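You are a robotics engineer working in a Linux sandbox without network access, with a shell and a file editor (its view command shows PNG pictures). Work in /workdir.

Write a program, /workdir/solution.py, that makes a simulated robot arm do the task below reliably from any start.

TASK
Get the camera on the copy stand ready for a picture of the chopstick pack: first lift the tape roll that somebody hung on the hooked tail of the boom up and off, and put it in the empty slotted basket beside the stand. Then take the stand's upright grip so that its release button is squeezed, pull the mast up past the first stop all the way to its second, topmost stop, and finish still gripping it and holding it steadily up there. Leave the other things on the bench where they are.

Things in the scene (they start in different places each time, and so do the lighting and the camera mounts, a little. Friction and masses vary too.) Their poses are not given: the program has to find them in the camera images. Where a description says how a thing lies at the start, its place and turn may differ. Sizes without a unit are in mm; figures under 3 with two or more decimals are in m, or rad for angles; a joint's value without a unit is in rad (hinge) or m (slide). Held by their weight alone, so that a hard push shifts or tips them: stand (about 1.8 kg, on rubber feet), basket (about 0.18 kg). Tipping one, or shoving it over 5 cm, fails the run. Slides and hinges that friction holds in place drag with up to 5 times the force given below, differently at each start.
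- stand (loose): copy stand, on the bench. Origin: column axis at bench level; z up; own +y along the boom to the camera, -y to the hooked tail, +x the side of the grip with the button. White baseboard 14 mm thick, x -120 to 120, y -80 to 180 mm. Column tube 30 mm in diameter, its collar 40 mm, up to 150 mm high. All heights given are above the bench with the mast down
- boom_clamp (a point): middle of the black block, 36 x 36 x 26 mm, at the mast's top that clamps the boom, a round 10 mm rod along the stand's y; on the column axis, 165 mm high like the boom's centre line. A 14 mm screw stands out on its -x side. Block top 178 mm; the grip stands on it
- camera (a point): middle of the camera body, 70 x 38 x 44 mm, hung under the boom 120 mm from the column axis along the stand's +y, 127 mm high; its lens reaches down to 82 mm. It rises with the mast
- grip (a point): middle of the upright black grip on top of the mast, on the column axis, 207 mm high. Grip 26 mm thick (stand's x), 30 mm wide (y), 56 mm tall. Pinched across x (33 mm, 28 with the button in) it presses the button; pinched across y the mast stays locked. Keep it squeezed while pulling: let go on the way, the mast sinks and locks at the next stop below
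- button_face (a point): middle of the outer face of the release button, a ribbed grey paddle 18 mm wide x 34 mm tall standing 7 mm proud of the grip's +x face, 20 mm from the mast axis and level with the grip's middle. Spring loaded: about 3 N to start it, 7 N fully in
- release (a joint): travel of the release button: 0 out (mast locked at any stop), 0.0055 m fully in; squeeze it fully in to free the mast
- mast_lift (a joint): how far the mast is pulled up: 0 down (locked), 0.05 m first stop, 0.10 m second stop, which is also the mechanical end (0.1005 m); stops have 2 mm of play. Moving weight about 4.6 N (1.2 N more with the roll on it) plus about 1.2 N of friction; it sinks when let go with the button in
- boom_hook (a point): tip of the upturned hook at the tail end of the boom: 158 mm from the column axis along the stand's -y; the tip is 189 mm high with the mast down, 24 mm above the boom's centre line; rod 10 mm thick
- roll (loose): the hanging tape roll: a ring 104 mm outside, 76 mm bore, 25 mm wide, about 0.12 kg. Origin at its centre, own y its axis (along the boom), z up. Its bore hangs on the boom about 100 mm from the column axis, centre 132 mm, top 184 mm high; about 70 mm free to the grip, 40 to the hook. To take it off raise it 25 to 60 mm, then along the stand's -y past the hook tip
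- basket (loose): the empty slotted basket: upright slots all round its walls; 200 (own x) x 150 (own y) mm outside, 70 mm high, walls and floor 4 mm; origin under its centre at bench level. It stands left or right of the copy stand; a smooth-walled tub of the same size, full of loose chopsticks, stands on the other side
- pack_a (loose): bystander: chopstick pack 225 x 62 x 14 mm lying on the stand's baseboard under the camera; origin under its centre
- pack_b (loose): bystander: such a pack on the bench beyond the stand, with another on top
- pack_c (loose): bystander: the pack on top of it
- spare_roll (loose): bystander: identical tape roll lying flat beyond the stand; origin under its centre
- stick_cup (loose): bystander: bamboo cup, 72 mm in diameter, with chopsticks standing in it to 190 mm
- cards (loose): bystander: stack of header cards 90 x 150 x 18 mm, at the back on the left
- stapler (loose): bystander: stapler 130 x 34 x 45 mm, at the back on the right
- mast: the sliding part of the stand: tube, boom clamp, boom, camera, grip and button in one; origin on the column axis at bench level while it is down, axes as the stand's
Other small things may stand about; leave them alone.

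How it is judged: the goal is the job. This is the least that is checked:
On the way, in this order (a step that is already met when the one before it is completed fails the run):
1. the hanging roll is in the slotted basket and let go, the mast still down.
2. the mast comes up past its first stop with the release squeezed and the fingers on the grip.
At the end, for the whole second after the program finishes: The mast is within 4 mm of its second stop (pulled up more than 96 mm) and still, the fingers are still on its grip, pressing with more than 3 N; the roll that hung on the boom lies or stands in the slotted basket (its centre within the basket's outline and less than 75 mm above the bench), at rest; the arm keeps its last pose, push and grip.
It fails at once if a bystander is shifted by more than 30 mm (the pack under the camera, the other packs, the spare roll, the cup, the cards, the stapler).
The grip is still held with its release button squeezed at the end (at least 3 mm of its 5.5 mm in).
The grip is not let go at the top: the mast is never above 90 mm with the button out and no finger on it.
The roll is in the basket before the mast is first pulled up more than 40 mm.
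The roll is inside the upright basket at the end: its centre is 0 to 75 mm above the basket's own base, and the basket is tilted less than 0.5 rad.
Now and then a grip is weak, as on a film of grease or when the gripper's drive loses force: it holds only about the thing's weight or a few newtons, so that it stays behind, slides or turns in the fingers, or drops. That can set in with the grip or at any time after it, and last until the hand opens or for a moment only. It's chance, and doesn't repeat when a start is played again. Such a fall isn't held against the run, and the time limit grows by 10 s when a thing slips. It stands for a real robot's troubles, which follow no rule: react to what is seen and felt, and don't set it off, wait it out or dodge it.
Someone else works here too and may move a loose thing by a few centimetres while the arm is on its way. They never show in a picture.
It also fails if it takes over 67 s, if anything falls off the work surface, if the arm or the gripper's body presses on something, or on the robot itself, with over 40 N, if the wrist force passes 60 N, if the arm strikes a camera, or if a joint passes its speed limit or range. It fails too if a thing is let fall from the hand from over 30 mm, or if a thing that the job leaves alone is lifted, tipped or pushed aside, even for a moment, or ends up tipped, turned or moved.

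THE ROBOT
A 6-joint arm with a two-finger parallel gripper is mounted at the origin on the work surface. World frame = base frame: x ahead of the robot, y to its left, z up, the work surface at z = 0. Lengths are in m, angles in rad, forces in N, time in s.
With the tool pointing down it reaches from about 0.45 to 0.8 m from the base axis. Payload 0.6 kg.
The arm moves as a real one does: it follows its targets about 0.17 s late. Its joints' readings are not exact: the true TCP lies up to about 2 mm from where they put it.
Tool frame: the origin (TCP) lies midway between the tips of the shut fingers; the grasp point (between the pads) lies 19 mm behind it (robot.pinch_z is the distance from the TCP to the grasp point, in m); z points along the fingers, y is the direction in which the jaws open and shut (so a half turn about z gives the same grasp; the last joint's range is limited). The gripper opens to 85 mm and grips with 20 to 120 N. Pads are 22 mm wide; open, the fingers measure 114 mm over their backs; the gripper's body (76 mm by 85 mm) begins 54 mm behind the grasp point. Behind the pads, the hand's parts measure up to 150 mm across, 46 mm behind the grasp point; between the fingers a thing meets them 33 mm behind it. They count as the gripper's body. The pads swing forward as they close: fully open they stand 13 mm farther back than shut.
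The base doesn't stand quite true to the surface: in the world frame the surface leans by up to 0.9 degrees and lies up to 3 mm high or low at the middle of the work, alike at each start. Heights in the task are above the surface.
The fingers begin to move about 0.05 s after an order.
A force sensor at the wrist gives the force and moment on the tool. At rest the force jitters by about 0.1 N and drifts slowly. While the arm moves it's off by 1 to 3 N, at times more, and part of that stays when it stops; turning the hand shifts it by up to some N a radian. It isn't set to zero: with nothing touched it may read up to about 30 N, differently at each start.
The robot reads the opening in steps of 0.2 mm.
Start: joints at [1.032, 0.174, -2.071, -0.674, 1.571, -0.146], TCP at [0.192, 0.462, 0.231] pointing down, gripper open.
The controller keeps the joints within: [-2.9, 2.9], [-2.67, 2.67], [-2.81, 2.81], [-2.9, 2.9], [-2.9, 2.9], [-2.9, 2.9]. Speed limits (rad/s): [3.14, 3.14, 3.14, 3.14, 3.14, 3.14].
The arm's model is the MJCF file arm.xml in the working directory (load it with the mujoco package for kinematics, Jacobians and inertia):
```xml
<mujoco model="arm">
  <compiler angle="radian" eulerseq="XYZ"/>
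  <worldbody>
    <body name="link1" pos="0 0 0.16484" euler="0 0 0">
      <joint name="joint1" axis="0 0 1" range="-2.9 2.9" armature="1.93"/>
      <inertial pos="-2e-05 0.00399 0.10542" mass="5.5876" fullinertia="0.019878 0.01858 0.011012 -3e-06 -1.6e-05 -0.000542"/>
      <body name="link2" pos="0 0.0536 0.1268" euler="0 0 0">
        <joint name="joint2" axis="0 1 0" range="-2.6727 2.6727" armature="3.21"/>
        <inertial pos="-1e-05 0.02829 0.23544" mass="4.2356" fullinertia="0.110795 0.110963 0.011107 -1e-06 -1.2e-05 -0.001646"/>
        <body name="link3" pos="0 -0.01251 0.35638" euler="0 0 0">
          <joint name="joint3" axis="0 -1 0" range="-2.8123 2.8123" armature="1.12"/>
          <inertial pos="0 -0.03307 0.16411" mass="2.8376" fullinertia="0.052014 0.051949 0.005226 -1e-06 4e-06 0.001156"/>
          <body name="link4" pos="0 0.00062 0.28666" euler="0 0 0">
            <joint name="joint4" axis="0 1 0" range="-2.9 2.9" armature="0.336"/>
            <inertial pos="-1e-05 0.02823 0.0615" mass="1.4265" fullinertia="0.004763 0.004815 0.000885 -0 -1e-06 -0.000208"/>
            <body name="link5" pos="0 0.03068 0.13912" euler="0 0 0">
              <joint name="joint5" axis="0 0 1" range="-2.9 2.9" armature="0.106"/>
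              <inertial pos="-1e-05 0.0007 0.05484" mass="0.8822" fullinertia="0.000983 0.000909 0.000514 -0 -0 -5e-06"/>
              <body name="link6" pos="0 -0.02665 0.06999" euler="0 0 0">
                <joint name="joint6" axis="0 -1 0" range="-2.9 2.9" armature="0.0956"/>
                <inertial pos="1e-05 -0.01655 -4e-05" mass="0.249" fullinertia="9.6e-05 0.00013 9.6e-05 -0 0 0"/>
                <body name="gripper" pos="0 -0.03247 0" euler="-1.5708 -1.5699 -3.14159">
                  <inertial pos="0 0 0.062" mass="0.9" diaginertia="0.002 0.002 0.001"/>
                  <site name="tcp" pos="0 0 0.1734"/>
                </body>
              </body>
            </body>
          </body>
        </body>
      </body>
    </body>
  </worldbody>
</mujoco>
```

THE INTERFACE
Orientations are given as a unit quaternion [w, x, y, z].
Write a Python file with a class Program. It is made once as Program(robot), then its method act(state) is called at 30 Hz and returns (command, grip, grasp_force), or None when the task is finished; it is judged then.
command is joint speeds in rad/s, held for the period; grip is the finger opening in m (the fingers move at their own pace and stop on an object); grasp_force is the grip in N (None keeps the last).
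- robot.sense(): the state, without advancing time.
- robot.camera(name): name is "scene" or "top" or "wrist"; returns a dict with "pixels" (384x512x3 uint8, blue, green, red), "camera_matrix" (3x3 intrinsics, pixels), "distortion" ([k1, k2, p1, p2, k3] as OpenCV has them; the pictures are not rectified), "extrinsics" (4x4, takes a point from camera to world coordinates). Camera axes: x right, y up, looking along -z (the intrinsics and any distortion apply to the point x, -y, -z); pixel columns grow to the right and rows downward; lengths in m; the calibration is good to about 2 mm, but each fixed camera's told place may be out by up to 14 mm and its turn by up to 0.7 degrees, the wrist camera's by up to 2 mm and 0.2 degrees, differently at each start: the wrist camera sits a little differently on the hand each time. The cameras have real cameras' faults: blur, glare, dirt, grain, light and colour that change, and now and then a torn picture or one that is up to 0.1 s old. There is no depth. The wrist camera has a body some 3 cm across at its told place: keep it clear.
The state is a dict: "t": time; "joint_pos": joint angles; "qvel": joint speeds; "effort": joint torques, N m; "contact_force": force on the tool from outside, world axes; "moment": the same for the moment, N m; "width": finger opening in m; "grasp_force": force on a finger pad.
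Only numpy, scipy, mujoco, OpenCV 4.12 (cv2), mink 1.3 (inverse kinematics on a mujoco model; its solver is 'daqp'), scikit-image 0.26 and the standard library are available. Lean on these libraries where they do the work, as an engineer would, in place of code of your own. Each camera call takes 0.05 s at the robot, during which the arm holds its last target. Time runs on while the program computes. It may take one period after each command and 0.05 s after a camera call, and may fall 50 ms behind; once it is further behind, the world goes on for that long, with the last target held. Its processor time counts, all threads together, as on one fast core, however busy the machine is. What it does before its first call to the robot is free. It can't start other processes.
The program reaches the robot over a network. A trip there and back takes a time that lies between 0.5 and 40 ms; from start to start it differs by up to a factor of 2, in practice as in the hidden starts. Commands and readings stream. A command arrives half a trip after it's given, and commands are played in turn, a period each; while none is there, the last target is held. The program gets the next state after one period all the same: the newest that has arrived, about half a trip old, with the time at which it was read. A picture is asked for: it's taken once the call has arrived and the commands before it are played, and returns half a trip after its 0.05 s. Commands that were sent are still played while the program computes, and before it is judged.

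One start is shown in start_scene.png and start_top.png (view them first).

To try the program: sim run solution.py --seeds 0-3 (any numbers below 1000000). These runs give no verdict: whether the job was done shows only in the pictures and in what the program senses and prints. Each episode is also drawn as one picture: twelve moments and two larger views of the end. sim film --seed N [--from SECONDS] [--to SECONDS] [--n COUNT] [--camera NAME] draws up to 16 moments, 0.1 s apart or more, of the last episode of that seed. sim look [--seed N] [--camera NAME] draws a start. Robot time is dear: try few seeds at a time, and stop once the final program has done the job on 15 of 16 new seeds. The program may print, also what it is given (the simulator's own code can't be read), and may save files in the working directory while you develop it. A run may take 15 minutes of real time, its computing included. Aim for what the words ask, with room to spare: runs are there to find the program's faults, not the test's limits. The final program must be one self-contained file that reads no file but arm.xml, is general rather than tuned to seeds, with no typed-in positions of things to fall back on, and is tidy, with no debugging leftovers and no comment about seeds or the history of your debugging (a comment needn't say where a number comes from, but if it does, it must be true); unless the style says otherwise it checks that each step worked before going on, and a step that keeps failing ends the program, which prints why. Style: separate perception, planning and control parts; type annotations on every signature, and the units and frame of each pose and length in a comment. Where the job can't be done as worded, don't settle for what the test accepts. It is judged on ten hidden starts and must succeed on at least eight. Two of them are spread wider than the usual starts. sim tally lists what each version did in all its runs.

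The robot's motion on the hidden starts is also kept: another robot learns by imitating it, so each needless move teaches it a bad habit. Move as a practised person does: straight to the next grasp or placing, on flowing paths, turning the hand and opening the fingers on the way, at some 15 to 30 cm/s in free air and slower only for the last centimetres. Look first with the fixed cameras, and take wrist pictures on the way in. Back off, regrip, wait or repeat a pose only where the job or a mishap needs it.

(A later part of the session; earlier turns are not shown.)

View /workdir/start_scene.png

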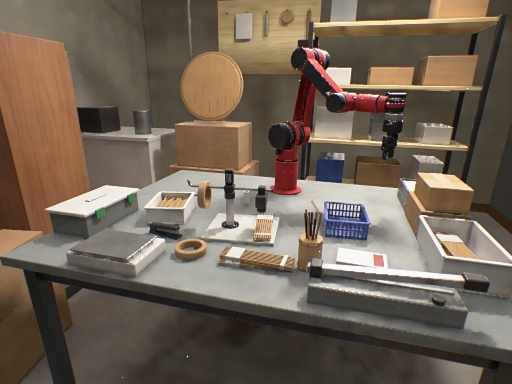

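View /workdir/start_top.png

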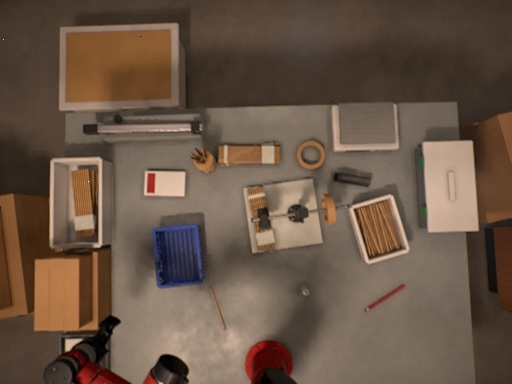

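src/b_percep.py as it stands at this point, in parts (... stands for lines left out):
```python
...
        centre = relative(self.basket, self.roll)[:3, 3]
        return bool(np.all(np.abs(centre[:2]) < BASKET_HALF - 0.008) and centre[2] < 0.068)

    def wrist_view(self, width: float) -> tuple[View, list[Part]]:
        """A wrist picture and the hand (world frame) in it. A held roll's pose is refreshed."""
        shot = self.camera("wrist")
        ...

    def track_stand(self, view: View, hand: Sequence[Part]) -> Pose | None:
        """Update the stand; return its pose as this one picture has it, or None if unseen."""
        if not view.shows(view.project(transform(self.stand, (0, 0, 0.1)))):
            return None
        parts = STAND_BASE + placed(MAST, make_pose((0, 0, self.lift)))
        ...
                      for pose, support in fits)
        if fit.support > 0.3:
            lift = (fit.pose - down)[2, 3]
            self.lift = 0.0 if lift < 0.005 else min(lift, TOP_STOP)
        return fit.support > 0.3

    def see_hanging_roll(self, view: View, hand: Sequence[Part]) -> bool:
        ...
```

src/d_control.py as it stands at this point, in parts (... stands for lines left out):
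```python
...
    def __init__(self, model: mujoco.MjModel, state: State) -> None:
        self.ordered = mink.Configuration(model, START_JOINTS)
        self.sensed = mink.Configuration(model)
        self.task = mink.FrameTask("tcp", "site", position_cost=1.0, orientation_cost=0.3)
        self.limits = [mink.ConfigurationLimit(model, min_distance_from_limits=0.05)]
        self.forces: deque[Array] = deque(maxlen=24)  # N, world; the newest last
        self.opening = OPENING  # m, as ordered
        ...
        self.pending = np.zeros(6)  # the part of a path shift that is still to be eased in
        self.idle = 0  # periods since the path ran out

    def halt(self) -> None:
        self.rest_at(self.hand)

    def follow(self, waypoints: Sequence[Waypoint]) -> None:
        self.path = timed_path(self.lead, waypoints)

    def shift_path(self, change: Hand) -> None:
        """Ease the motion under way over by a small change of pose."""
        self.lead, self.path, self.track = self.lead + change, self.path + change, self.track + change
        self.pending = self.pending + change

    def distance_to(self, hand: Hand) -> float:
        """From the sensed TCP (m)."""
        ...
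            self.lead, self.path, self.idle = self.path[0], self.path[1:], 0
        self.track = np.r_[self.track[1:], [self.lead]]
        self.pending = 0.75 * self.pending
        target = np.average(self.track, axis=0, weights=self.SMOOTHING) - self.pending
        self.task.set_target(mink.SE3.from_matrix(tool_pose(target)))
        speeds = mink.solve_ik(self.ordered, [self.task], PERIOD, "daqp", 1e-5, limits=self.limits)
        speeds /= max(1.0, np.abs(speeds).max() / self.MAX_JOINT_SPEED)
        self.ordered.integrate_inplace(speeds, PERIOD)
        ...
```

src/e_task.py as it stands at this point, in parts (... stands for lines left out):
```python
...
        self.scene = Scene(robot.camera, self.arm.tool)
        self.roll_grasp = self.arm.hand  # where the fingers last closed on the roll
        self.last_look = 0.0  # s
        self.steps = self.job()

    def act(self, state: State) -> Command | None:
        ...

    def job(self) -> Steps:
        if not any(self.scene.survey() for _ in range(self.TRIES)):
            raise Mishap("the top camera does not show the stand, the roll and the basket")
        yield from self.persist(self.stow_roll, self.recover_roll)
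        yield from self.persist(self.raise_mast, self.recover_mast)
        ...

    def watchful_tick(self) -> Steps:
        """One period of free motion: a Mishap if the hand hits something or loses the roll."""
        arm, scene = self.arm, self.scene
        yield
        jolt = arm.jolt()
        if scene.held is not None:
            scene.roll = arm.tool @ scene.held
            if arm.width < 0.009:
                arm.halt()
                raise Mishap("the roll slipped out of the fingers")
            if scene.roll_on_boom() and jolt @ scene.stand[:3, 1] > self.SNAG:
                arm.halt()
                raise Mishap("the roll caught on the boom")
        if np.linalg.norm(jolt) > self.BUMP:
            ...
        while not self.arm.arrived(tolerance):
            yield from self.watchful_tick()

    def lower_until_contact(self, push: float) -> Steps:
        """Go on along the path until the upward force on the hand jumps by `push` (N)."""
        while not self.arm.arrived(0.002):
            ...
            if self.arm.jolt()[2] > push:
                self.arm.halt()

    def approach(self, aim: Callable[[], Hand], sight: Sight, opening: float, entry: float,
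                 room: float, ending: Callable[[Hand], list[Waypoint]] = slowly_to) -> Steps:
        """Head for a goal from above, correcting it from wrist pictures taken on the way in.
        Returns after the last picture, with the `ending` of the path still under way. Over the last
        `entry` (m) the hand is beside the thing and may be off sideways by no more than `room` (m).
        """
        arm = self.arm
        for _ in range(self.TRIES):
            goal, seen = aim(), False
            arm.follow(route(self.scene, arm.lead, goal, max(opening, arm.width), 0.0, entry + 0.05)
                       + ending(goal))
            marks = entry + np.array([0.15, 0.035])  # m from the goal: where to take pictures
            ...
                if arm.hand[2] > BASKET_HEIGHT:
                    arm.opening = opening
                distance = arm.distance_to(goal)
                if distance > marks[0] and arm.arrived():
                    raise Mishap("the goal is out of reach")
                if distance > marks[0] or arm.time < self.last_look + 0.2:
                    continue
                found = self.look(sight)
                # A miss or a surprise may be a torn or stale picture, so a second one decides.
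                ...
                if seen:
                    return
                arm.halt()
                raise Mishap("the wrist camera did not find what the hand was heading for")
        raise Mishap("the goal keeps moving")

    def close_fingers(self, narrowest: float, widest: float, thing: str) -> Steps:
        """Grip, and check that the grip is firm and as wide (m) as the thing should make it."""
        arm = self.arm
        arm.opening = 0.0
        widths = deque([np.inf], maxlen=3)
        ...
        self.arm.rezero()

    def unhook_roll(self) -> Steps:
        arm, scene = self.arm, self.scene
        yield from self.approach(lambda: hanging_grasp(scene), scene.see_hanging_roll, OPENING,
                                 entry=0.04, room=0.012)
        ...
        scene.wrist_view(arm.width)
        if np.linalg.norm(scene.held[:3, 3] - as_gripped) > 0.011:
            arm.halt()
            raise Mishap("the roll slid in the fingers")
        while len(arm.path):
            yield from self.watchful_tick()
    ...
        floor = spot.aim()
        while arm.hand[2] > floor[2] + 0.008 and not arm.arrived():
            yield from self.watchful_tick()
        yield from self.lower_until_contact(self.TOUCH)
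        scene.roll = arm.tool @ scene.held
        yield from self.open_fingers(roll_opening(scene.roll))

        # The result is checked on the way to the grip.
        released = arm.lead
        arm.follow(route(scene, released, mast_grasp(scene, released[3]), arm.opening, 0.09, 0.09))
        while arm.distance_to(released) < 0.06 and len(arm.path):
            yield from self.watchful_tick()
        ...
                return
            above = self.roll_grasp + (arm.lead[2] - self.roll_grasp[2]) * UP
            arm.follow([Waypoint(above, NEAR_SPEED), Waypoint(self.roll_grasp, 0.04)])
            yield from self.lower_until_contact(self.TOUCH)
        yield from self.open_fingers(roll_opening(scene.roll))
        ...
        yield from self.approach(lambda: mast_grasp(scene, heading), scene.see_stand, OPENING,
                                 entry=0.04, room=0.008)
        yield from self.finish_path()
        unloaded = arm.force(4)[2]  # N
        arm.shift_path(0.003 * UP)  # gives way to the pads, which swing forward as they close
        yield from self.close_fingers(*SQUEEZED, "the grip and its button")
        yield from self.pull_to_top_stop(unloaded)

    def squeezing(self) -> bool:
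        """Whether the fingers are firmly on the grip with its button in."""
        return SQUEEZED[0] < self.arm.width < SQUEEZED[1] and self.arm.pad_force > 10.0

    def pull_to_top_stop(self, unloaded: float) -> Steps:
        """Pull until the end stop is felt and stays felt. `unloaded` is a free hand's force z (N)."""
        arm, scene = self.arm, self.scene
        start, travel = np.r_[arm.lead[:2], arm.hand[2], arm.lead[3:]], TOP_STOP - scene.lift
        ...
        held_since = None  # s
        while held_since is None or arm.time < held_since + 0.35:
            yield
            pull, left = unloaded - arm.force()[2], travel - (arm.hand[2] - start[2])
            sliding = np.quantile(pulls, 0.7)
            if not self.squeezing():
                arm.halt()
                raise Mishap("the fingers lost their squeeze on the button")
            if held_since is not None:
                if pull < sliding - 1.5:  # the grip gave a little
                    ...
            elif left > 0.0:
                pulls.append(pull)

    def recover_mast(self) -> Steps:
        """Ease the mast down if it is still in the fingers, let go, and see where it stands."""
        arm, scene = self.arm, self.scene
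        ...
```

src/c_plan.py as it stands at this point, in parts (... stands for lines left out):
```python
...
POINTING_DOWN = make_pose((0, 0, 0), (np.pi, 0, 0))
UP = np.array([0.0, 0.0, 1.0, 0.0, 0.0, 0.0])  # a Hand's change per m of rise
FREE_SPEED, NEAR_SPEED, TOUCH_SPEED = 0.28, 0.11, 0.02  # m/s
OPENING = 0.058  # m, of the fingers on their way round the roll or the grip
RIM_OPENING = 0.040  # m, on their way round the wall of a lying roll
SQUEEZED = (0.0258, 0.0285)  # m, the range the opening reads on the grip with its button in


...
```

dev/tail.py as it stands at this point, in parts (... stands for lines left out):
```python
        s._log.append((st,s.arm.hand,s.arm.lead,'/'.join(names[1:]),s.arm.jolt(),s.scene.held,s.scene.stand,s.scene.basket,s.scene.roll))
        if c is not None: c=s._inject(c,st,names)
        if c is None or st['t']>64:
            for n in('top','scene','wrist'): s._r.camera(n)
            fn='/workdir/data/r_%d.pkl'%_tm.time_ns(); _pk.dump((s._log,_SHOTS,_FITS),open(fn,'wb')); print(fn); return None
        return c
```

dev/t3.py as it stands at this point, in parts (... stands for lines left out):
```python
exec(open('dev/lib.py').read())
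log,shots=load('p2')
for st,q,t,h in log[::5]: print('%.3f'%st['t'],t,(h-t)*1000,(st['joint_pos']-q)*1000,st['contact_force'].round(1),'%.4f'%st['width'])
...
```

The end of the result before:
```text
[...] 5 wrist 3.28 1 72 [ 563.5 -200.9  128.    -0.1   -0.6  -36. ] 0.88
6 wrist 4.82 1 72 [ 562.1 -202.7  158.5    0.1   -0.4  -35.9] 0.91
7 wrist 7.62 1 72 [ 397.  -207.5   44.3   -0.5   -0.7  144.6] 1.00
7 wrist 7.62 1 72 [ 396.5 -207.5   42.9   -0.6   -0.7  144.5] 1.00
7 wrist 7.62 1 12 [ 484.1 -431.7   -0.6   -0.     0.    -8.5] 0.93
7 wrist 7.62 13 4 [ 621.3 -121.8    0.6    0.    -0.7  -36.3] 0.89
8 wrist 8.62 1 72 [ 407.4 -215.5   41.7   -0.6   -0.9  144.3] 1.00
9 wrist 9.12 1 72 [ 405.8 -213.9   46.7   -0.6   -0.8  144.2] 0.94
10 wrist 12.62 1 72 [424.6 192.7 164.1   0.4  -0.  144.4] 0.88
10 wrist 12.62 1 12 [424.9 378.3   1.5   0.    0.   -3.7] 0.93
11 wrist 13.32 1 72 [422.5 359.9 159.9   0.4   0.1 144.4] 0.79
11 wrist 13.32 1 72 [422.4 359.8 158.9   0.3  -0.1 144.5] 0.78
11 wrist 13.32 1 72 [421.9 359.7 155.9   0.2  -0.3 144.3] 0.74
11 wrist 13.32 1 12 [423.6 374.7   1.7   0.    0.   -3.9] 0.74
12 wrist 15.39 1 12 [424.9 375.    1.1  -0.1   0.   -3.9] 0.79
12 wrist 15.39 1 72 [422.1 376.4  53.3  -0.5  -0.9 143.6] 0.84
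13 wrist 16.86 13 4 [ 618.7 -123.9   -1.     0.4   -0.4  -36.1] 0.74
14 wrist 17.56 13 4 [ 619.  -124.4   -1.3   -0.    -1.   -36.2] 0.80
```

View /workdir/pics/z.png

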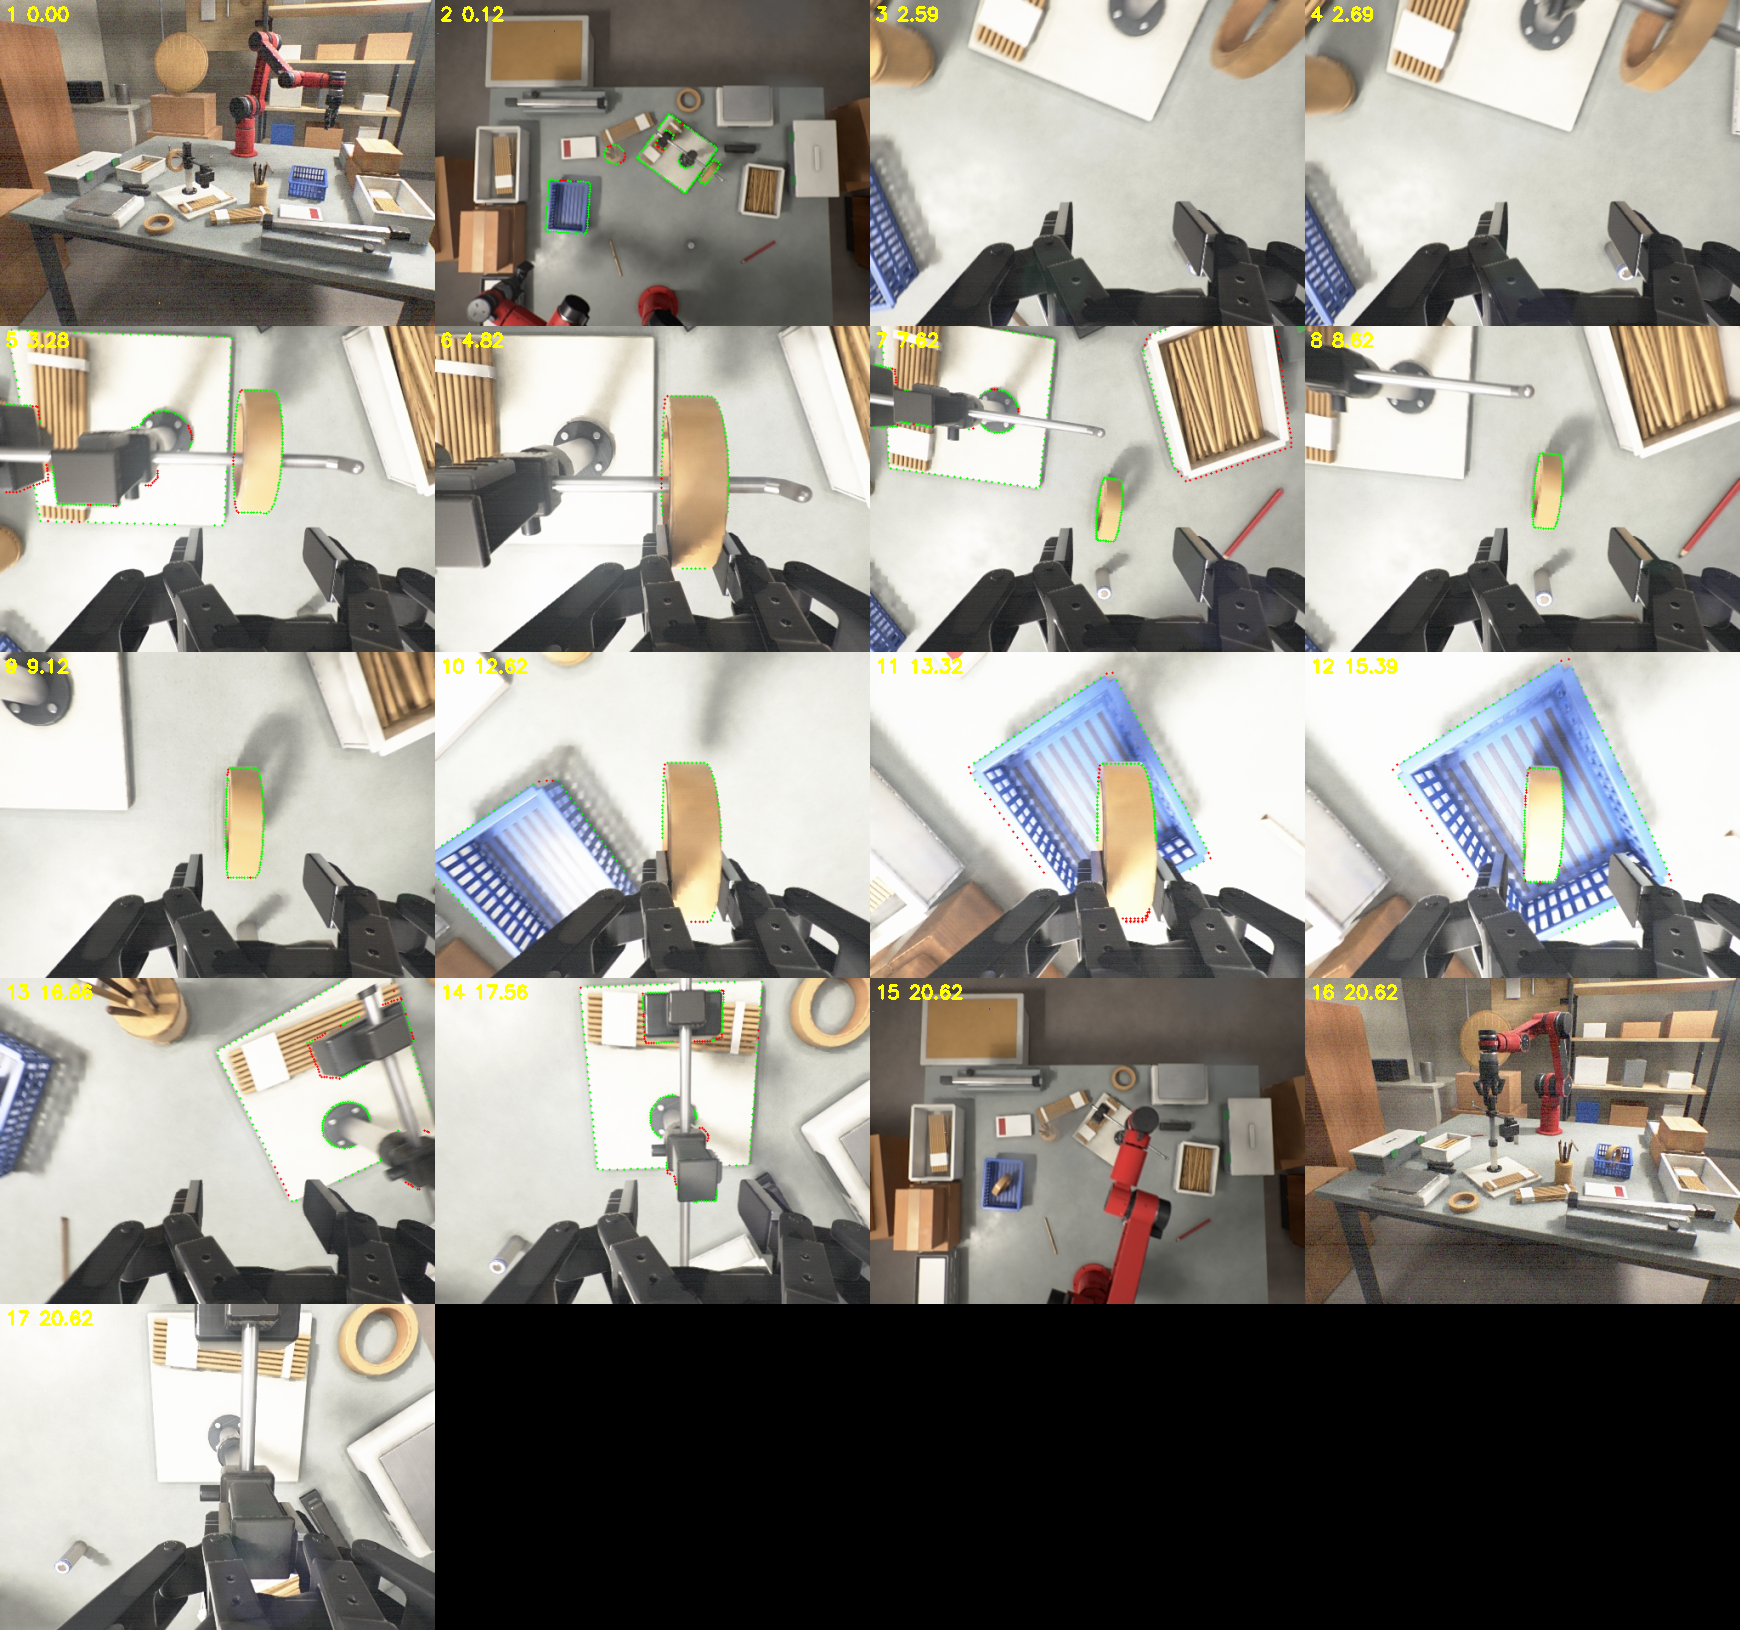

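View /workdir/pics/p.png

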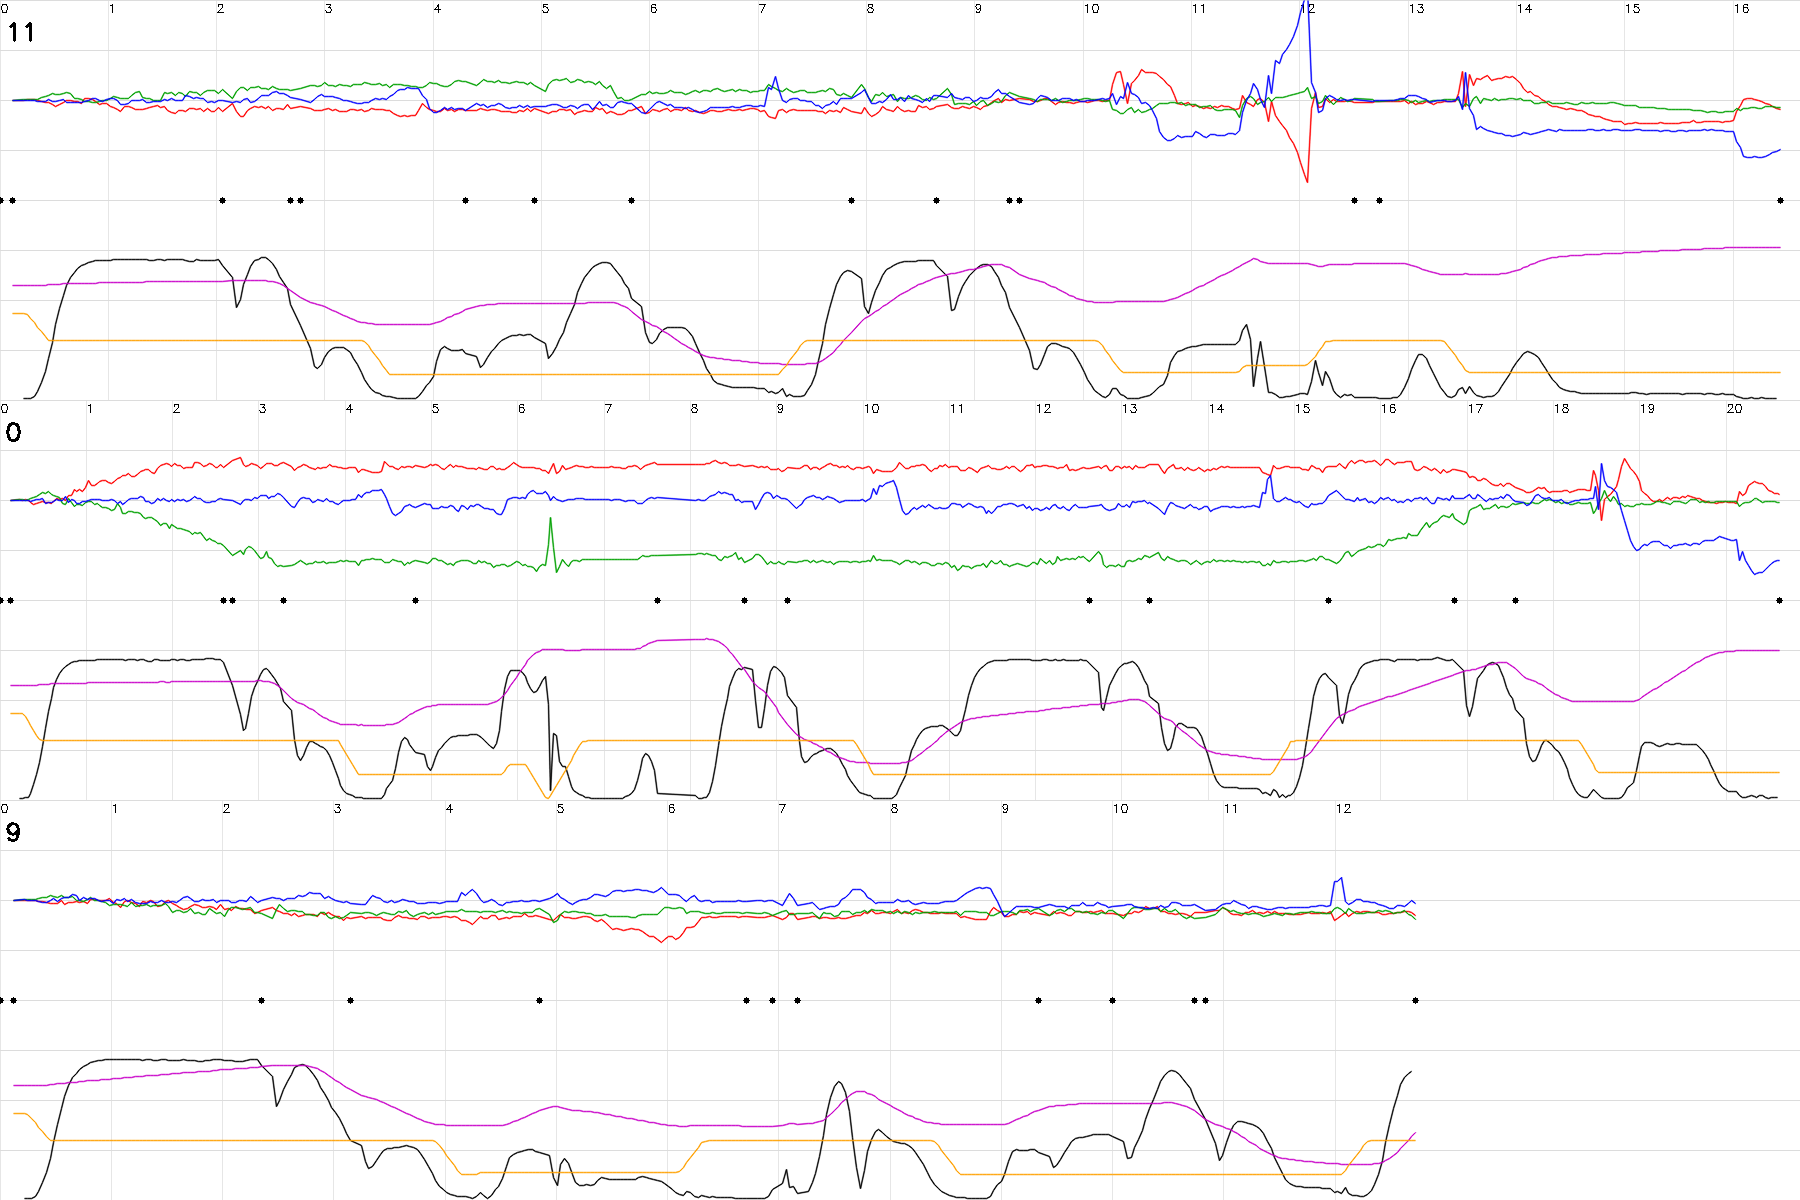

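```bash
cd /workdir; python - <<'E'
s=open('src/b_percep.py').read()
s=s.replace("    def wrist_view(",'''    def wrist_faces(self, tool: Pose, point: Array) -> bool:
        """Whether a world point (m) lies well inside the wrist picture at this tool pose."""
        x, y, z = transform(self.tool_in_eye @ np.linalg.inv(tool), point)
        return bool(abs(x) < -0.6 * z and abs(y) < -0.35 * z)

    def wrist_view(''')
s=s.replace("view.project(transform(self.stand, (0, 0, 0.1)))","view.project(self.stand[:3, 3])")
open('src/b_percep.py','w').write(s)

s=open('src/d_control.py').read()
s=s.replace('''    def halt(self) -> None:
        self.rest_at(self.hand)
''','''    def halt(self) -> None:
        """Stop on contact: aim back at where the hand was last sensed."""
        self.rest_at(self.hand)

    def brake(self) -> None:
        """Stop about where the lagging hand will coast to anyway."""
        self.rest_at(0.4 * self.hand + 0.6 * self.target())

    def target(self) -> Hand:
        return np.average(self.track, axis=0, weights=self.SMOOTHING) - self.pending
''')
s=s.replace("        target = np.average(self.track, axis=0, weights=self.SMOOTHING) - self.pending\n        self.task.set_target(mink.SE3.from_matrix(tool_pose(target)))","        self.task.set_target(mink.SE3.from_matrix(tool_pose(self.target())))")
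s=s.replace("orientation_cost=0.3)\n","orientation_cost=0.06)\n        model.joint(\"joint3\").range[1] = -0.4  # rad; at full reach the hand leans, the elbow stays bent\n").replace('"daqp", 1e-5','"daqp", 1e-6')
open('src/d_control.py','w').write(s)

s=open('src/e_task.py').read()
for m in ("the roll slipped out","the roll slid in","the wrist camera did not","the fingers lost their"):
    i=s.index('raise Mishap("'+m); j=s.rindex("arm.halt()",0,i); s=s[:j]+"arm.brake()"+s[j+10:]
s=s.replace("                    arm.halt()\n                    break","                    arm.brake()\n                    break")
s=s.replace("room / 3","room / 2")
s=s.replace('''                if distance > marks[0] or arm.time < self.last_look + 0.2:
''','''                in_view = distance < marks[-1] or scene.wrist_faces(arm.tool, goal[:3] * (1, 1, 0.6))
                if distance > marks[0] or not in_view or arm.time < self.last_look + 0.2:
''').replace('''        arm = self.arm
        for _ in range(self.TRIES):''','''        arm, scene = self.arm, self.scene
        for _ in range(self.TRIES):''').replace("route(self.scene, arm.lead, goal, max(opening, arm.width), 0.0, entry + 0.05)","route(scene, arm.lead, goal, max(opening, arm.width), 0.0, HOVER)").replace("arm.opening, 0.09, 0.09)","arm.opening, 0.09, HOVER)")
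s=s.replace("if distance > marks[0] and arm.arrived():","if distance > marks[-1] and arm.arrived():")
a=s.index("    def lower_until_contact"); b=s.index("    def approach")
s=s[:a]+'''    def lower_until_contact(self, limit: float | None = None) -> Steps:
        """Go on along the path until the force's z (N) jumps up, or passes `limit` if one is given."""
        arm = self.arm
        while not arm.arrived(0.002):
            yield
            if (arm.jolt()[2] > self.TOUCH) if limit is None else (arm.force()[2] > limit):
                arm.halt()

'''+s[b:]
s=s.replace("lower_until_contact(self.TOUCH)","lower_until_contact()")
s=s.replace("        unloaded = arm.force(4)[2]  # N\n","        self.unloaded = arm.force(4)[2]\n").replace("pull_to_top_stop(unloaded)","pull_to_top_stop()").replace("pull_to_top_stop(self, unloaded: float)","pull_to_top_stop(self)").replace(" `unloaded` is a free hand's force z (N).","").replace("pull, left = unloaded -","pull, left = self.unloaded -")
s=s.replace("        self.steps = self.job()","        self.unloaded = 0.0  # N, the force's z just before the fingers close on the grip\n        self.steps = self.job()")
s=s[:s.index("    def recover_mast")]+'''    def measure_lift(self) -> Steps:
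        yield from self.wait(0.35)  # for the mast to come to rest
        if not self.look(self.scene.see_mast_lift):
            raise Mishap("the mast's height cannot be made out")

    def recover_mast(self) -> Steps:
        """Get the fingers open round or above the grip, never letting go of it near the top."""
        arm, scene = self.arm, self.scene
        near_top = 0.08  # m of lift
        if arm.opening > 0.0:
            arm.follow([Waypoint(arm.lead + 0.05 * UP, NEAR_SPEED)])
            yield from self.finish_path()
        else:
            yield from self.measure_lift()
            if self.squeezing() or scene.lift > near_top:
                rest = FIRST_STOP + 0.01 if scene.lift > FIRST_STOP + 0.01 else 0.0
                arm.follow([Waypoint(along_mast(scene, arm.lead, rest - scene.lift), 0.04)])
                yield from self.lower_until_contact(self.unloaded + self.BUMP)
            if scene.lift > near_top:
                yield from self.measure_lift()
            if scene.lift > near_top:
                raise Mishap("the mast stays near the top, where it must not be let go")
            yield from self.open_fingers(OPENING)
        yield from self.measure_lift()
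'''
open('src/e_task.py','w').write(s)
s=open('src/c_plan.py').read().replace("RIM_OPENING = ","HOVER = 0.115  # m above a goal: where the hand turns down towards it\nRIM_OPENING = ",1)
s=s.replace("OPENING = 0.058  # m, of the fingers on their way round the roll or the grip\nHOVER = 0.115  # m above a goal: where the hand turns down towards it\n","HOVER = 0.11  # m above a goal: where the hand turns down towards it\nOPENING = 0.058  # m, of the fingers on their way round the roll or the grip\n")
open('src/c_plan.py','w').write(s)
s=open('src/b_percep.py').read()
s=s.replace('''            self.lift = 0.0 if lift < 0.005 else min(lift, TOP_STOP)
''','''            stop = FIRST_STOP * round(lift / FIRST_STOP)
            self.lift = float(np.clip(stop if abs(lift - stop) < 0.008 else lift, 0.0, TOP_STOP))
''')
open('src/b_percep.py','w').write(s)
s=open('dev/tail.py').read()
s=s.replace("            for n in('top','scene','wrist')","            for n in('top',)*9+('scene','wrist')").replace("            fn=","            s.arm.update(s._r.sense()); print('drift in last %.2f s'%(s.arm.time-st['t']),((s.arm.hand-s._log[-1][1])[:3]*1e3).round(1),'w %.4f'%s.arm.width,'pull %.1f'%(s.unloaded-s.arm.force(1)[2]))\n            fn=")
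open('dev/tail.py','w').write(s)
E
mkdir -p data/look; for s in $(seq 100 179); do f=$(sim look --seed $s --camera top | grep -o '/workdir.*png'); mv $f data/look/$s.png; done
cat > dev/t8.py <<'E'
exec(open('dev/lib.py').read())
m=mujoco.MjModel.from_xml_path('arm.xml'); d=load('s9'); a=Arm(m,d['state']); ims=[]
for i in range(100,180):
    d['top']['pixels']=cv2.imread(f'data/look/{i}.png'); sc=Scene(lambda n:d[n],a.tool); ok=sc.survey(); v=sc.first_view
    S=find_stand(v).support; C=find_cup(v); B=find_box(v,BASKET,BLUE,sc.mast_parts()).support
    g=hanging_grasp(sc); sc.held=relative(tool_pose(g),sc.roll); u=unhooking(sc,g); spot=BasketSpot(sc,g[3]); h=spot.aim()
    cl=clearance([h],hand_points(OPENING,sc.held),obstacles(sc))
    print(i,ok,'%.2f %.2f %.2f'%(S,B,C.support),p6(sc.stand)[[0,1,5]],'roll %.0f'%(relative(sc.stand,sc.roll)[1,3]*1e3),p6(sc.basket)[[0,1,5]],'cup',p6(C.pose)[:2],'r %.2f %.2f'%(np.hypot(*g[:2]),np.hypot(*u[-1].hand[:2])),spot.options[spot.choice].round(2),cl)
    ims.append((min(S,B),draw(d['top'],[(STAND,sc.stand,[]),(CUP,sc.cup,[]),(BASKET,sc.basket,[]),(ROLL,sc.roll,[])],1)))
ims.sort(key=lambda x:x[0]); sheet([x[1] for x in ims[:6]],3,'z.png')
E
OMP_NUM_THREADS=1 python dev/t8.py
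```

View /workdir/pics/z.png

```text
100 True 0.92 0.63 0.88 [581.4 -47.4 -14.9] roll -102 [ 576.3 -265.    -0.8] cup [757.1 198. ] r 0.54 0.55 [ 0.02 -0.02  0.  ] [0.0139]
101 True 0.92 0.93 0.49 [635.8  80.5  11.1] roll -96 [ 419.3 -373.8   -3. ] cup [692.7 207.4] r 0.63 0.66 [0. 0. 0.] [0.02]
102 True 0.95 1.00 1.00 [466.1  31.7  15.6] roll -100 [ 476.3 -288.3    5. ] cup [760.3 222.8] r 0.47 0.52 [0. 0. 0.] [0.0216]
103 True 0.94 0.96 1.00 [471.  101.9  13.5] roll -105 [427.1 440.6  -4.2] cup [810.5 237.3] r 0.47 0.50 [ 0.    0.   -0.31] [0.028]
104 True 0.98 0.53 0.92 [492.5 104.3  -3.3] roll -100 [597.4 449.4  -1.3] cup [797.8 235.3] r 0.46 0.46 [0. 0. 0.] [0.0267]
105 True 0.93 0.61 1.00 [501.4 114.6  17.4] roll -105 [465.4 451.7  -2.1] cup [775.4 173.4] r 0.51 0.54 [ 0.    0.   -0.34] [0.028]
106 True 0.96 1.00 0.96 [648.3 -22.2   3.2] roll -105 [506.7 438.3  -4.7] cup [777.2 224. ] r 0.64 0.67 [0. 0. 0.] [0.0235]
107 True 0.90 0.99 1.00 [548.3 -51.   19.1] roll -105 [ 397.4 -284.7    3.3] cup [765.6 207.2] r 0.58 0.64 [ 0.   0.  -0.3] [0.028]
108 True 0.92 0.65 1.00 [556.   84.2 -14.2] roll -109 [461.8 441.8  -5. ] cup [895.6  80.1] r 0.50 0.49 [0. 0. 0.] [0.0225]
109 True 0.94 0.79 1.00 [634.3 124.4   9.2] roll -110 [443.2 446.5   1.1] cup [865.1  72.8] r 0.62 0.64 [0. 0. 0.] [0.0231]
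110 True 0.92 0.93 1.00 [570.7  78.1  -9.8] roll -97 [ 381.7 -352.5    0.5] cup [785.4 198.6] r 0.53 0.52 [0. 0. 0.] [0.022]
111 True 0.95 0.75 0.88 [ 482.1 -125.9   10.8] roll -98 [530.  462.1  -2.4] cup [748. 185.] r 0.52 0.59 [ 0.    0.   -0.27] [0.028]
112 True 0.95 0.79 1.00 [518.   13.1 -28.7] roll -104 [550.4 367.7  -0.9] cup [778.4 249.1] r 0.45 0.42 [0.   0.   0.49] [0.028]
113 True 0.94 1.00 0.84 [ 586.8 -151.6    2.9] roll -94 [554.9 391.3   1.2] cup [782.9 193.7] r 0.62 0.67 [0. 0. 0.] [0.0264]
114 False 0.91 0.48 1.00 [535.3 -87.8 -12.3] roll -105 [446.8 375.1   5.3] cup [676.  179.6] r 0.52 0.54 [0.  0.  0.3] [0.028]
115 True 0.90 0.71 0.75 [472.4 -92.9  -2.9] roll -110 [ 629.2 -292.4   -0.1] cup [806.  245.4] r 0.48 0.52 [0. 0. 0.] [0.0244]
116 False 0.30 0.81 0.74 [ 449.   579.9 -134.6] roll -150 [ 575.  -432.5   -3.9] cup [802.8 211.9] r 0.74 0.76 [ 0.    0.   -0.82] [0.028]
117 True 0.94 0.51 0.88 [554.5 -35.9  15.2] roll -106 [394.  293.3   4.6] cup [764.5 205.4] r 0.57 0.62 [0. 0. 0.] [0.022]
118 True 0.96 0.94 0.96 [503.7 133.7  -3.1] roll -104 [ 453.1 -433.2    0.6] cup [776.2 216.8] r 0.47 0.47 [0. 0. 0.] [0.025]
119 True 0.94 0.54 1.00 [446.8  -9.1  -0.9] roll -96 [583.7 352.8   0.3] cup [756.5 201.3] r 0.43 0.46 [0. 0. 0.] [0.0274]
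120 True 0.93 0.84 0.96 [565.  -85.2  22. ] roll -102 [ 511.3 -308.4   -3.2] cup [752.3 216.9] r 0.61 0.67 [ 0.   0.  -0.5] [0.028]
121 True 0.96 0.72 0.96 [491.6  54.4  -8.7] roll -98 [489.9 448.3   0.6] cup [744.5 222.2] r 0.45 0.46 [0. 0. 0.] [0.0218]
122 True 0.92 0.94 1.00 [521.4 -19.6   8.6] roll -101 [572.4 371.6   0.5] cup [692.9 146. ] r 0.52 0.57 [0. 0. 0.] [0.0233]
123 True 0.92 0.79 0.96 [446.1 -59.3 -15.2] roll -99 [ 506.  -299.6    0.5] cup [801.3 231.3] r 0.42 0.44 [0.   0.   0.27] [0.028]
124 True 0.92 1.00 0.96 [ 548.2 -111.8    9.5] roll -95 [425.2 399.1  -0.1] cup [768.9 226.9] r 0.58 0.63 [0. 0. 0.] [0.0213]
125 True 0.94 0.92 0.81 [566.9  -7.6  -2.3] roll -100 [ 428.2 -259.9    0.5] cup [770.8 205.7] r 0.54 0.57 [0. 0. 0.] [0.0256]
126 True 0.92 0.99 1.00 [577.6 -68.9  16.8] roll -106 [472.1 381.7  -3.3] cup [801.5 205.6] r 0.61 0.66 [ 0.    0.   -0.32] [0.028]
127 True 0.89 1.00 1.00 [ 494.2 -125.5   -2.7] roll -102 [ 453.9 -393.5   -4.8] cup [787.3 236.3] r 0.51 0.56 [0. 0. 0.] [0.0272]
128 True 0.84 0.79 0.96 [538.5  51.5   7.5] roll -100 [614.6 446.2  -3.5] cup [806.6 273.8] r 0.52 0.55 [0. 0. 0.] [0.0215]
129 True 0.95 0.97 0.88 [503.3 -86.8  13.2] roll -97 [533.3 336.6   3.8] cup [764.1 216.2] r 0.53 0.59 [0. 0. 0.] [0.021]
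130 True 1.00 0.99 1.00 [ 447.3 -118.3  -25.7] roll -101 [515.9 303.7  -3. ] cup [733.  246.6] r 0.43 0.44 [0.   0.   0.39] [0.028]
131 True 0.90 0.75 0.96 [550.4 -22.4 -13.5] roll -93 [ 525.3 -416.6   -7.7] cup [818.6 182.4] r 0.51 0.52 [0. 0. 0.] [0.0242]
132 True 0.94 0.74 1.00 [538.3  59.4  11.4] roll -102 [ 543.8 -276.2   -3.4] cup [735.  203.5] r 0.53 0.57 [0. 0. 0.] [0.0195]
133 True 0.99 0.90 1.00 [515.8 -67.4   4.3] roll -102 [444.4 437.8  -0.9] cup [747.  175.9] r 0.52 0.57 [0. 0. 0.] [0.0251]
134 True 0.95 0.76 0.92 [670.8 109.4   7.1] roll -99 [ 577.  -269.7   -5.5] cup [917.1 143.4] r 0.65 0.67 [0. 0. 0.] [0.0202]
135 True 0.96 0.69 0.92 [518.7 -21.6  25.9] roll -108 [ 538.  -323.5   -3.6] cup [772.1 227.2] r 0.56 0.62 [ 0.    0.   -0.53] [0.028]
136 True 0.90 0.65 1.00 [548.1 -25.9 -21.4] roll -107 [ 470.9 -283.    -1.1] cup [787.7 196.8] r 0.49 0.49 [0.   0.   0.33] [0.028]
137 True 0.95 1.00 0.96 [563.3 -14.2   7.8] roll -101 [ 439.3 -409.6   -2. ] cup [774.3 225. ] r 0.56 0.60 [0. 0. 0.] [0.0227]
138 True 0.90 0.87 0.96 [482.6 -63.2  15.7] roll -100 [436.2 395.3  -3.3] cup [798.6 243.7] r 0.51 0.57 [ 0.    0.   -0.32] [0.028]
139 True 0.95 0.83 1.00 [609.5   5.9 -31.9] roll -109 [ 531.2 -355.2   -5.7] cup [775.3 238.3] r 0.53 0.50 [0.   0.   0.47] [0.028]
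140 True 0.99 0.92 0.94 [620.7  96.8 -20.8] roll -107 [ 346.3 -354.7   -5.6] cup [786.3 301.3] r 0.56 0.53 [0.   0.   0.26] [0.028]
141 True 0.97 0.89 1.00 [464.3  59.1  -6.6] roll -99 [531.2 365.6  -4.3] cup [759.5 182.2] r 0.43 0.43 [0. 0. 0.] [0.026]
142 False 0.93 0.52 0.92 [ 535.4 -134.4  -10.4] roll -100 [ 588.4 -372.6   -4.2] cup [772.9 228.1] r 0.54 0.57 [0. 0. 0.] [0.0232]
143 True 0.94 0.86 1.00 [495.9  -8.2  20.8] roll -98 [ 570.8 -289.1    3.3] cup [758.4 201.9] r 0.51 0.58 [ 0.    0.   -0.32] [0.028]
144 True 0.96 0.82 1.00 [595.7 -52.6 -18.5] roll -112 [ 456.1 -369.3   -4.8] cup [764.2 244.3] r 0.55 0.56 [0. 0. 0.] [0.0196]
145 True 0.92 0.54 1.00 [650.2   7.5 -20.4] roll -100 [ 399.6 -418.7   -2.5] cup [773.6 229. ] r 0.59 0.58 [0.   0.   0.31] [0.028]
146 True 0.94 0.85 0.92 [496.3 -84.9 -23.4] roll -110 [ 504.7 -360.    -2.5] cup [744.  249.7] r 0.46 0.47 [0.   0.   0.38] [0.028]
147 True 0.95 1.00 1.00 [498.3  37.7  17.6] roll -102 [ 389.  -327.7    4.2] cup [743.5 216. ] r 0.51 0.55 [0. 0. 0.] [0.0201]
148 True 0.91 0.67 0.84 [508.5   5.1  -2.2] roll -95 [ 495.9 -303.4    4.3] cup [739.2 217.7] r 0.49 0.51 [0. 0. 0.] [0.024]
149 True 0.94 0.77 1.00 [536.   69.1  10.7] roll -103 [ 628.1 -304.1   -5.2] cup [772.  180.2] r 0.53 0.56 [ 0.    0.   -0.28] [0.028]
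150 True 0.86 0.93 0.88 [506.4 145.2 -15.1] roll -102 [ 511.4 -261.6    1.1] cup [803.8 205.2] r 0.45 0.43 [0.   0.   0.28] [0.028]
151 True 0.96 0.99 0.70 [610.3 -60.9  17.8] roll -100 [ 432.3 -421.3   -0.9] cup [791.8 198.6] r 0.63 0.69 [ 0.    0.   -0.33] [0.028]
152 True 0.87 0.93 1.00 [ 451.9 -145.    -7.2] roll -100 [ 418.3 -393.8    0.1] cup [650.5  72.6] r 0.48 0.52 [0. 0. 0.] [0.0198]
153 True 0.96 0.85 0.96 [529.3  89.   20.9] roll -95 [408.1 422.5   2.5] cup [757.6 258.3] r 0.54 0.58 [ 0.    0.   -0.33] [0.028]
154 True 0.92 0.66 0.77 [612.4  59.3  -9.9] roll -109 [ 602.7 -276.9   -0.2] cup [911.6  78. ] r 0.57 0.57 [0. 0. 0.] [0.0222]
155 True 0.98 0.58 0.96 [598.7  -9.2  20.7] roll -105 [466.1 454.7  -3.2] cup [769.8 269.4] r 0.62 0.67 [ 0.   0.  -0.4] [0.028]
156 True 0.90 0.98 1.00 [ 494.9 -113.3  -33.6] roll -98 [ 412.4 -432.2    3.4] cup [750.9 193.9] r 0.45 0.45 [0.   0.   0.67] [0.028]
157 True 0.94 0.97 0.96 [549.4 -21.2   1.2] roll -102 [558.1 438.4   3.6] cup [763.  238.4] r 0.54 0.57 [0. 0. 0.] [0.0258]
158 True 0.91 0.83 0.82 [542.    2.9 -11.1] roll -98 [ 443.4 -283.4   -5.1] cup [775.  188.8] r 0.50 0.51 [0. 0. 0.] [0.0244]
159 True 0.98 0.89 1.00 [597.2 -61.9 -19.9] roll -101 [415.1 337.7   0.2] cup [761.4 154.5] r 0.56 0.56 [0.   0.   0.37] [0.028]
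160 True 0.92 0.63 1.00 [639.9 127.4  19.5] roll -104 [479.8 446.8  -4.6] cup [811.5 261.8] r 0.65 0.68 [ 0.    0.   -0.46] [0.028]
161 True 0.93 1.00 0.96 [591.9  59.6 -21. ] roll -105 [ 441.  -334.5   -2.8] cup [750.  274.6] r 0.53 0.51 [0.   0.   0.32] [0.028]
162 True 0.93 0.77 0.88 [ 502.  -151.6  -18.1] roll -101 [591.9 431.   -4.4] cup [765.  194.7] r 0.50 0.53 [0. 0. 0.] [0.0197]
163 True 0.91 1.00 0.84 [542.4  -9.7  22.1] roll -94 [ 488.3 -330.2   -6.4] cup [734.3 198.6] r 0.56 0.62 [ 0.    0.   -0.49] [0.028]
164 True 0.89 0.90 1.00 [584.3 -92.7 -44. ] roll -101 [ 478.  -372.2   -0.2] cup [794.6 216.7] r 0.51 0.48 [0.   0.   0.79] [0.028]
165 True 0.91 1.00 0.81 [624.3 110.1  27.4] roll -104 [448.  434.5   1.8] cup [799.  192.5] r 0.65 0.69 [ 0.    0.   -0.43] [0.028]
166 True 0.95 0.62 0.96 [626.2 -48.4 -29.5] roll -102 [ 417.  -229.9   -8.1] cup [772.2 213.2] r 0.56 0.54 [0.   0.   0.37] [0.028]
167 True 0.94 0.94 1.00 [552.7 100.1 -14.2] roll -101 [500.4 447.2  -4.2] cup [797.1 156.3] r 0.50 0.48 [0. 0. 0.] [0.0219]
168 True 0.95 0.99 0.84 [488.6  46.7  38. ] roll -100 [429.8 420.2  -6.8] cup [777.1 201.3] r 0.53 0.60 [ 0.    0.   -0.78] [0.028]
169 True 0.94 0.81 0.96 [636.   -5.8  20.3] roll -105 [ 514.6 -297.1    1.1] cup [733.1 250.5] r 0.66 0.71 [ 0.    0.   -0.28] [0.028]
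170 True 0.93 0.99 0.92 [543.  -29.2  -0.3] roll -96 [536.8 417.2  -7. ] cup [749.6 225.5] r 0.53 0.56 [0. 0. 0.] [0.0241]
171 True 0.96 1.00 0.95 [551.8  52.1  -9.8] roll -105 [508.2 402.4   4.9] cup [805.6 243.3] r 0.51 0.51 [0. 0. 0.] [0.0196]
172 False 0.94 0.39 1.00 [546.2   6.7   1.7] roll -106 [ 396.7 -443.3   -5.7] cup [752.6 246.5] r 0.53 0.56 [0. 0. 0.] [0.0233]
173 True 0.96 0.94 1.00 [529.9 -70.5  -7.2] roll -103 [ 505.8 -427.8   -0.6] cup [770.9 270. ] r 0.52 0.55 [0. 0. 0.] [0.0232]
174 True 0.93 0.75 1.00 [657.6 -39.8 -18.5] roll -103 [426.  335.7   4.6] cup [750.9 220. ] r 0.61 0.61 [0.  0.  0.4] [0.028]
175 True 0.98 0.97 1.00 [563.3 -14.3 -30.1] roll -104 [509.4 394.1   1.8] cup [693.5 200.4] r 0.49 0.47 [0.   0.   0.56] [0.028]
176 True 0.93 0.54 0.96 [ 529.2 -129.3   -0.9] roll -108 [438.3 334.    4.9] cup [759.5 244.6] r 0.55 0.59 [0. 0. 0.] [0.0254]
177 True 0.94 0.99 0.79 [ 439.6 -141.9    1.2] roll -105 [ 366.8 -464.    -3.7] cup [646.1 196.6] r 0.48 0.54 [0. 0. 0.] [0.0248]
178 True 0.92 1.00 0.92 [487.7 -51.1  -6.1] roll -99 [ 555.2 -374.8   -2.6] cup [736.2 176.6] r 0.47 0.50 [0. 0. 0.] [0.0251]
179 True 0.91 0.99 1.00 [496.5 -15.7 -26.3] roll -105 [ 469.  -391.8   -2.6] cup [734.  230.3] r 0.44 0.42 [0.  0.  0.4] [0.028]
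```

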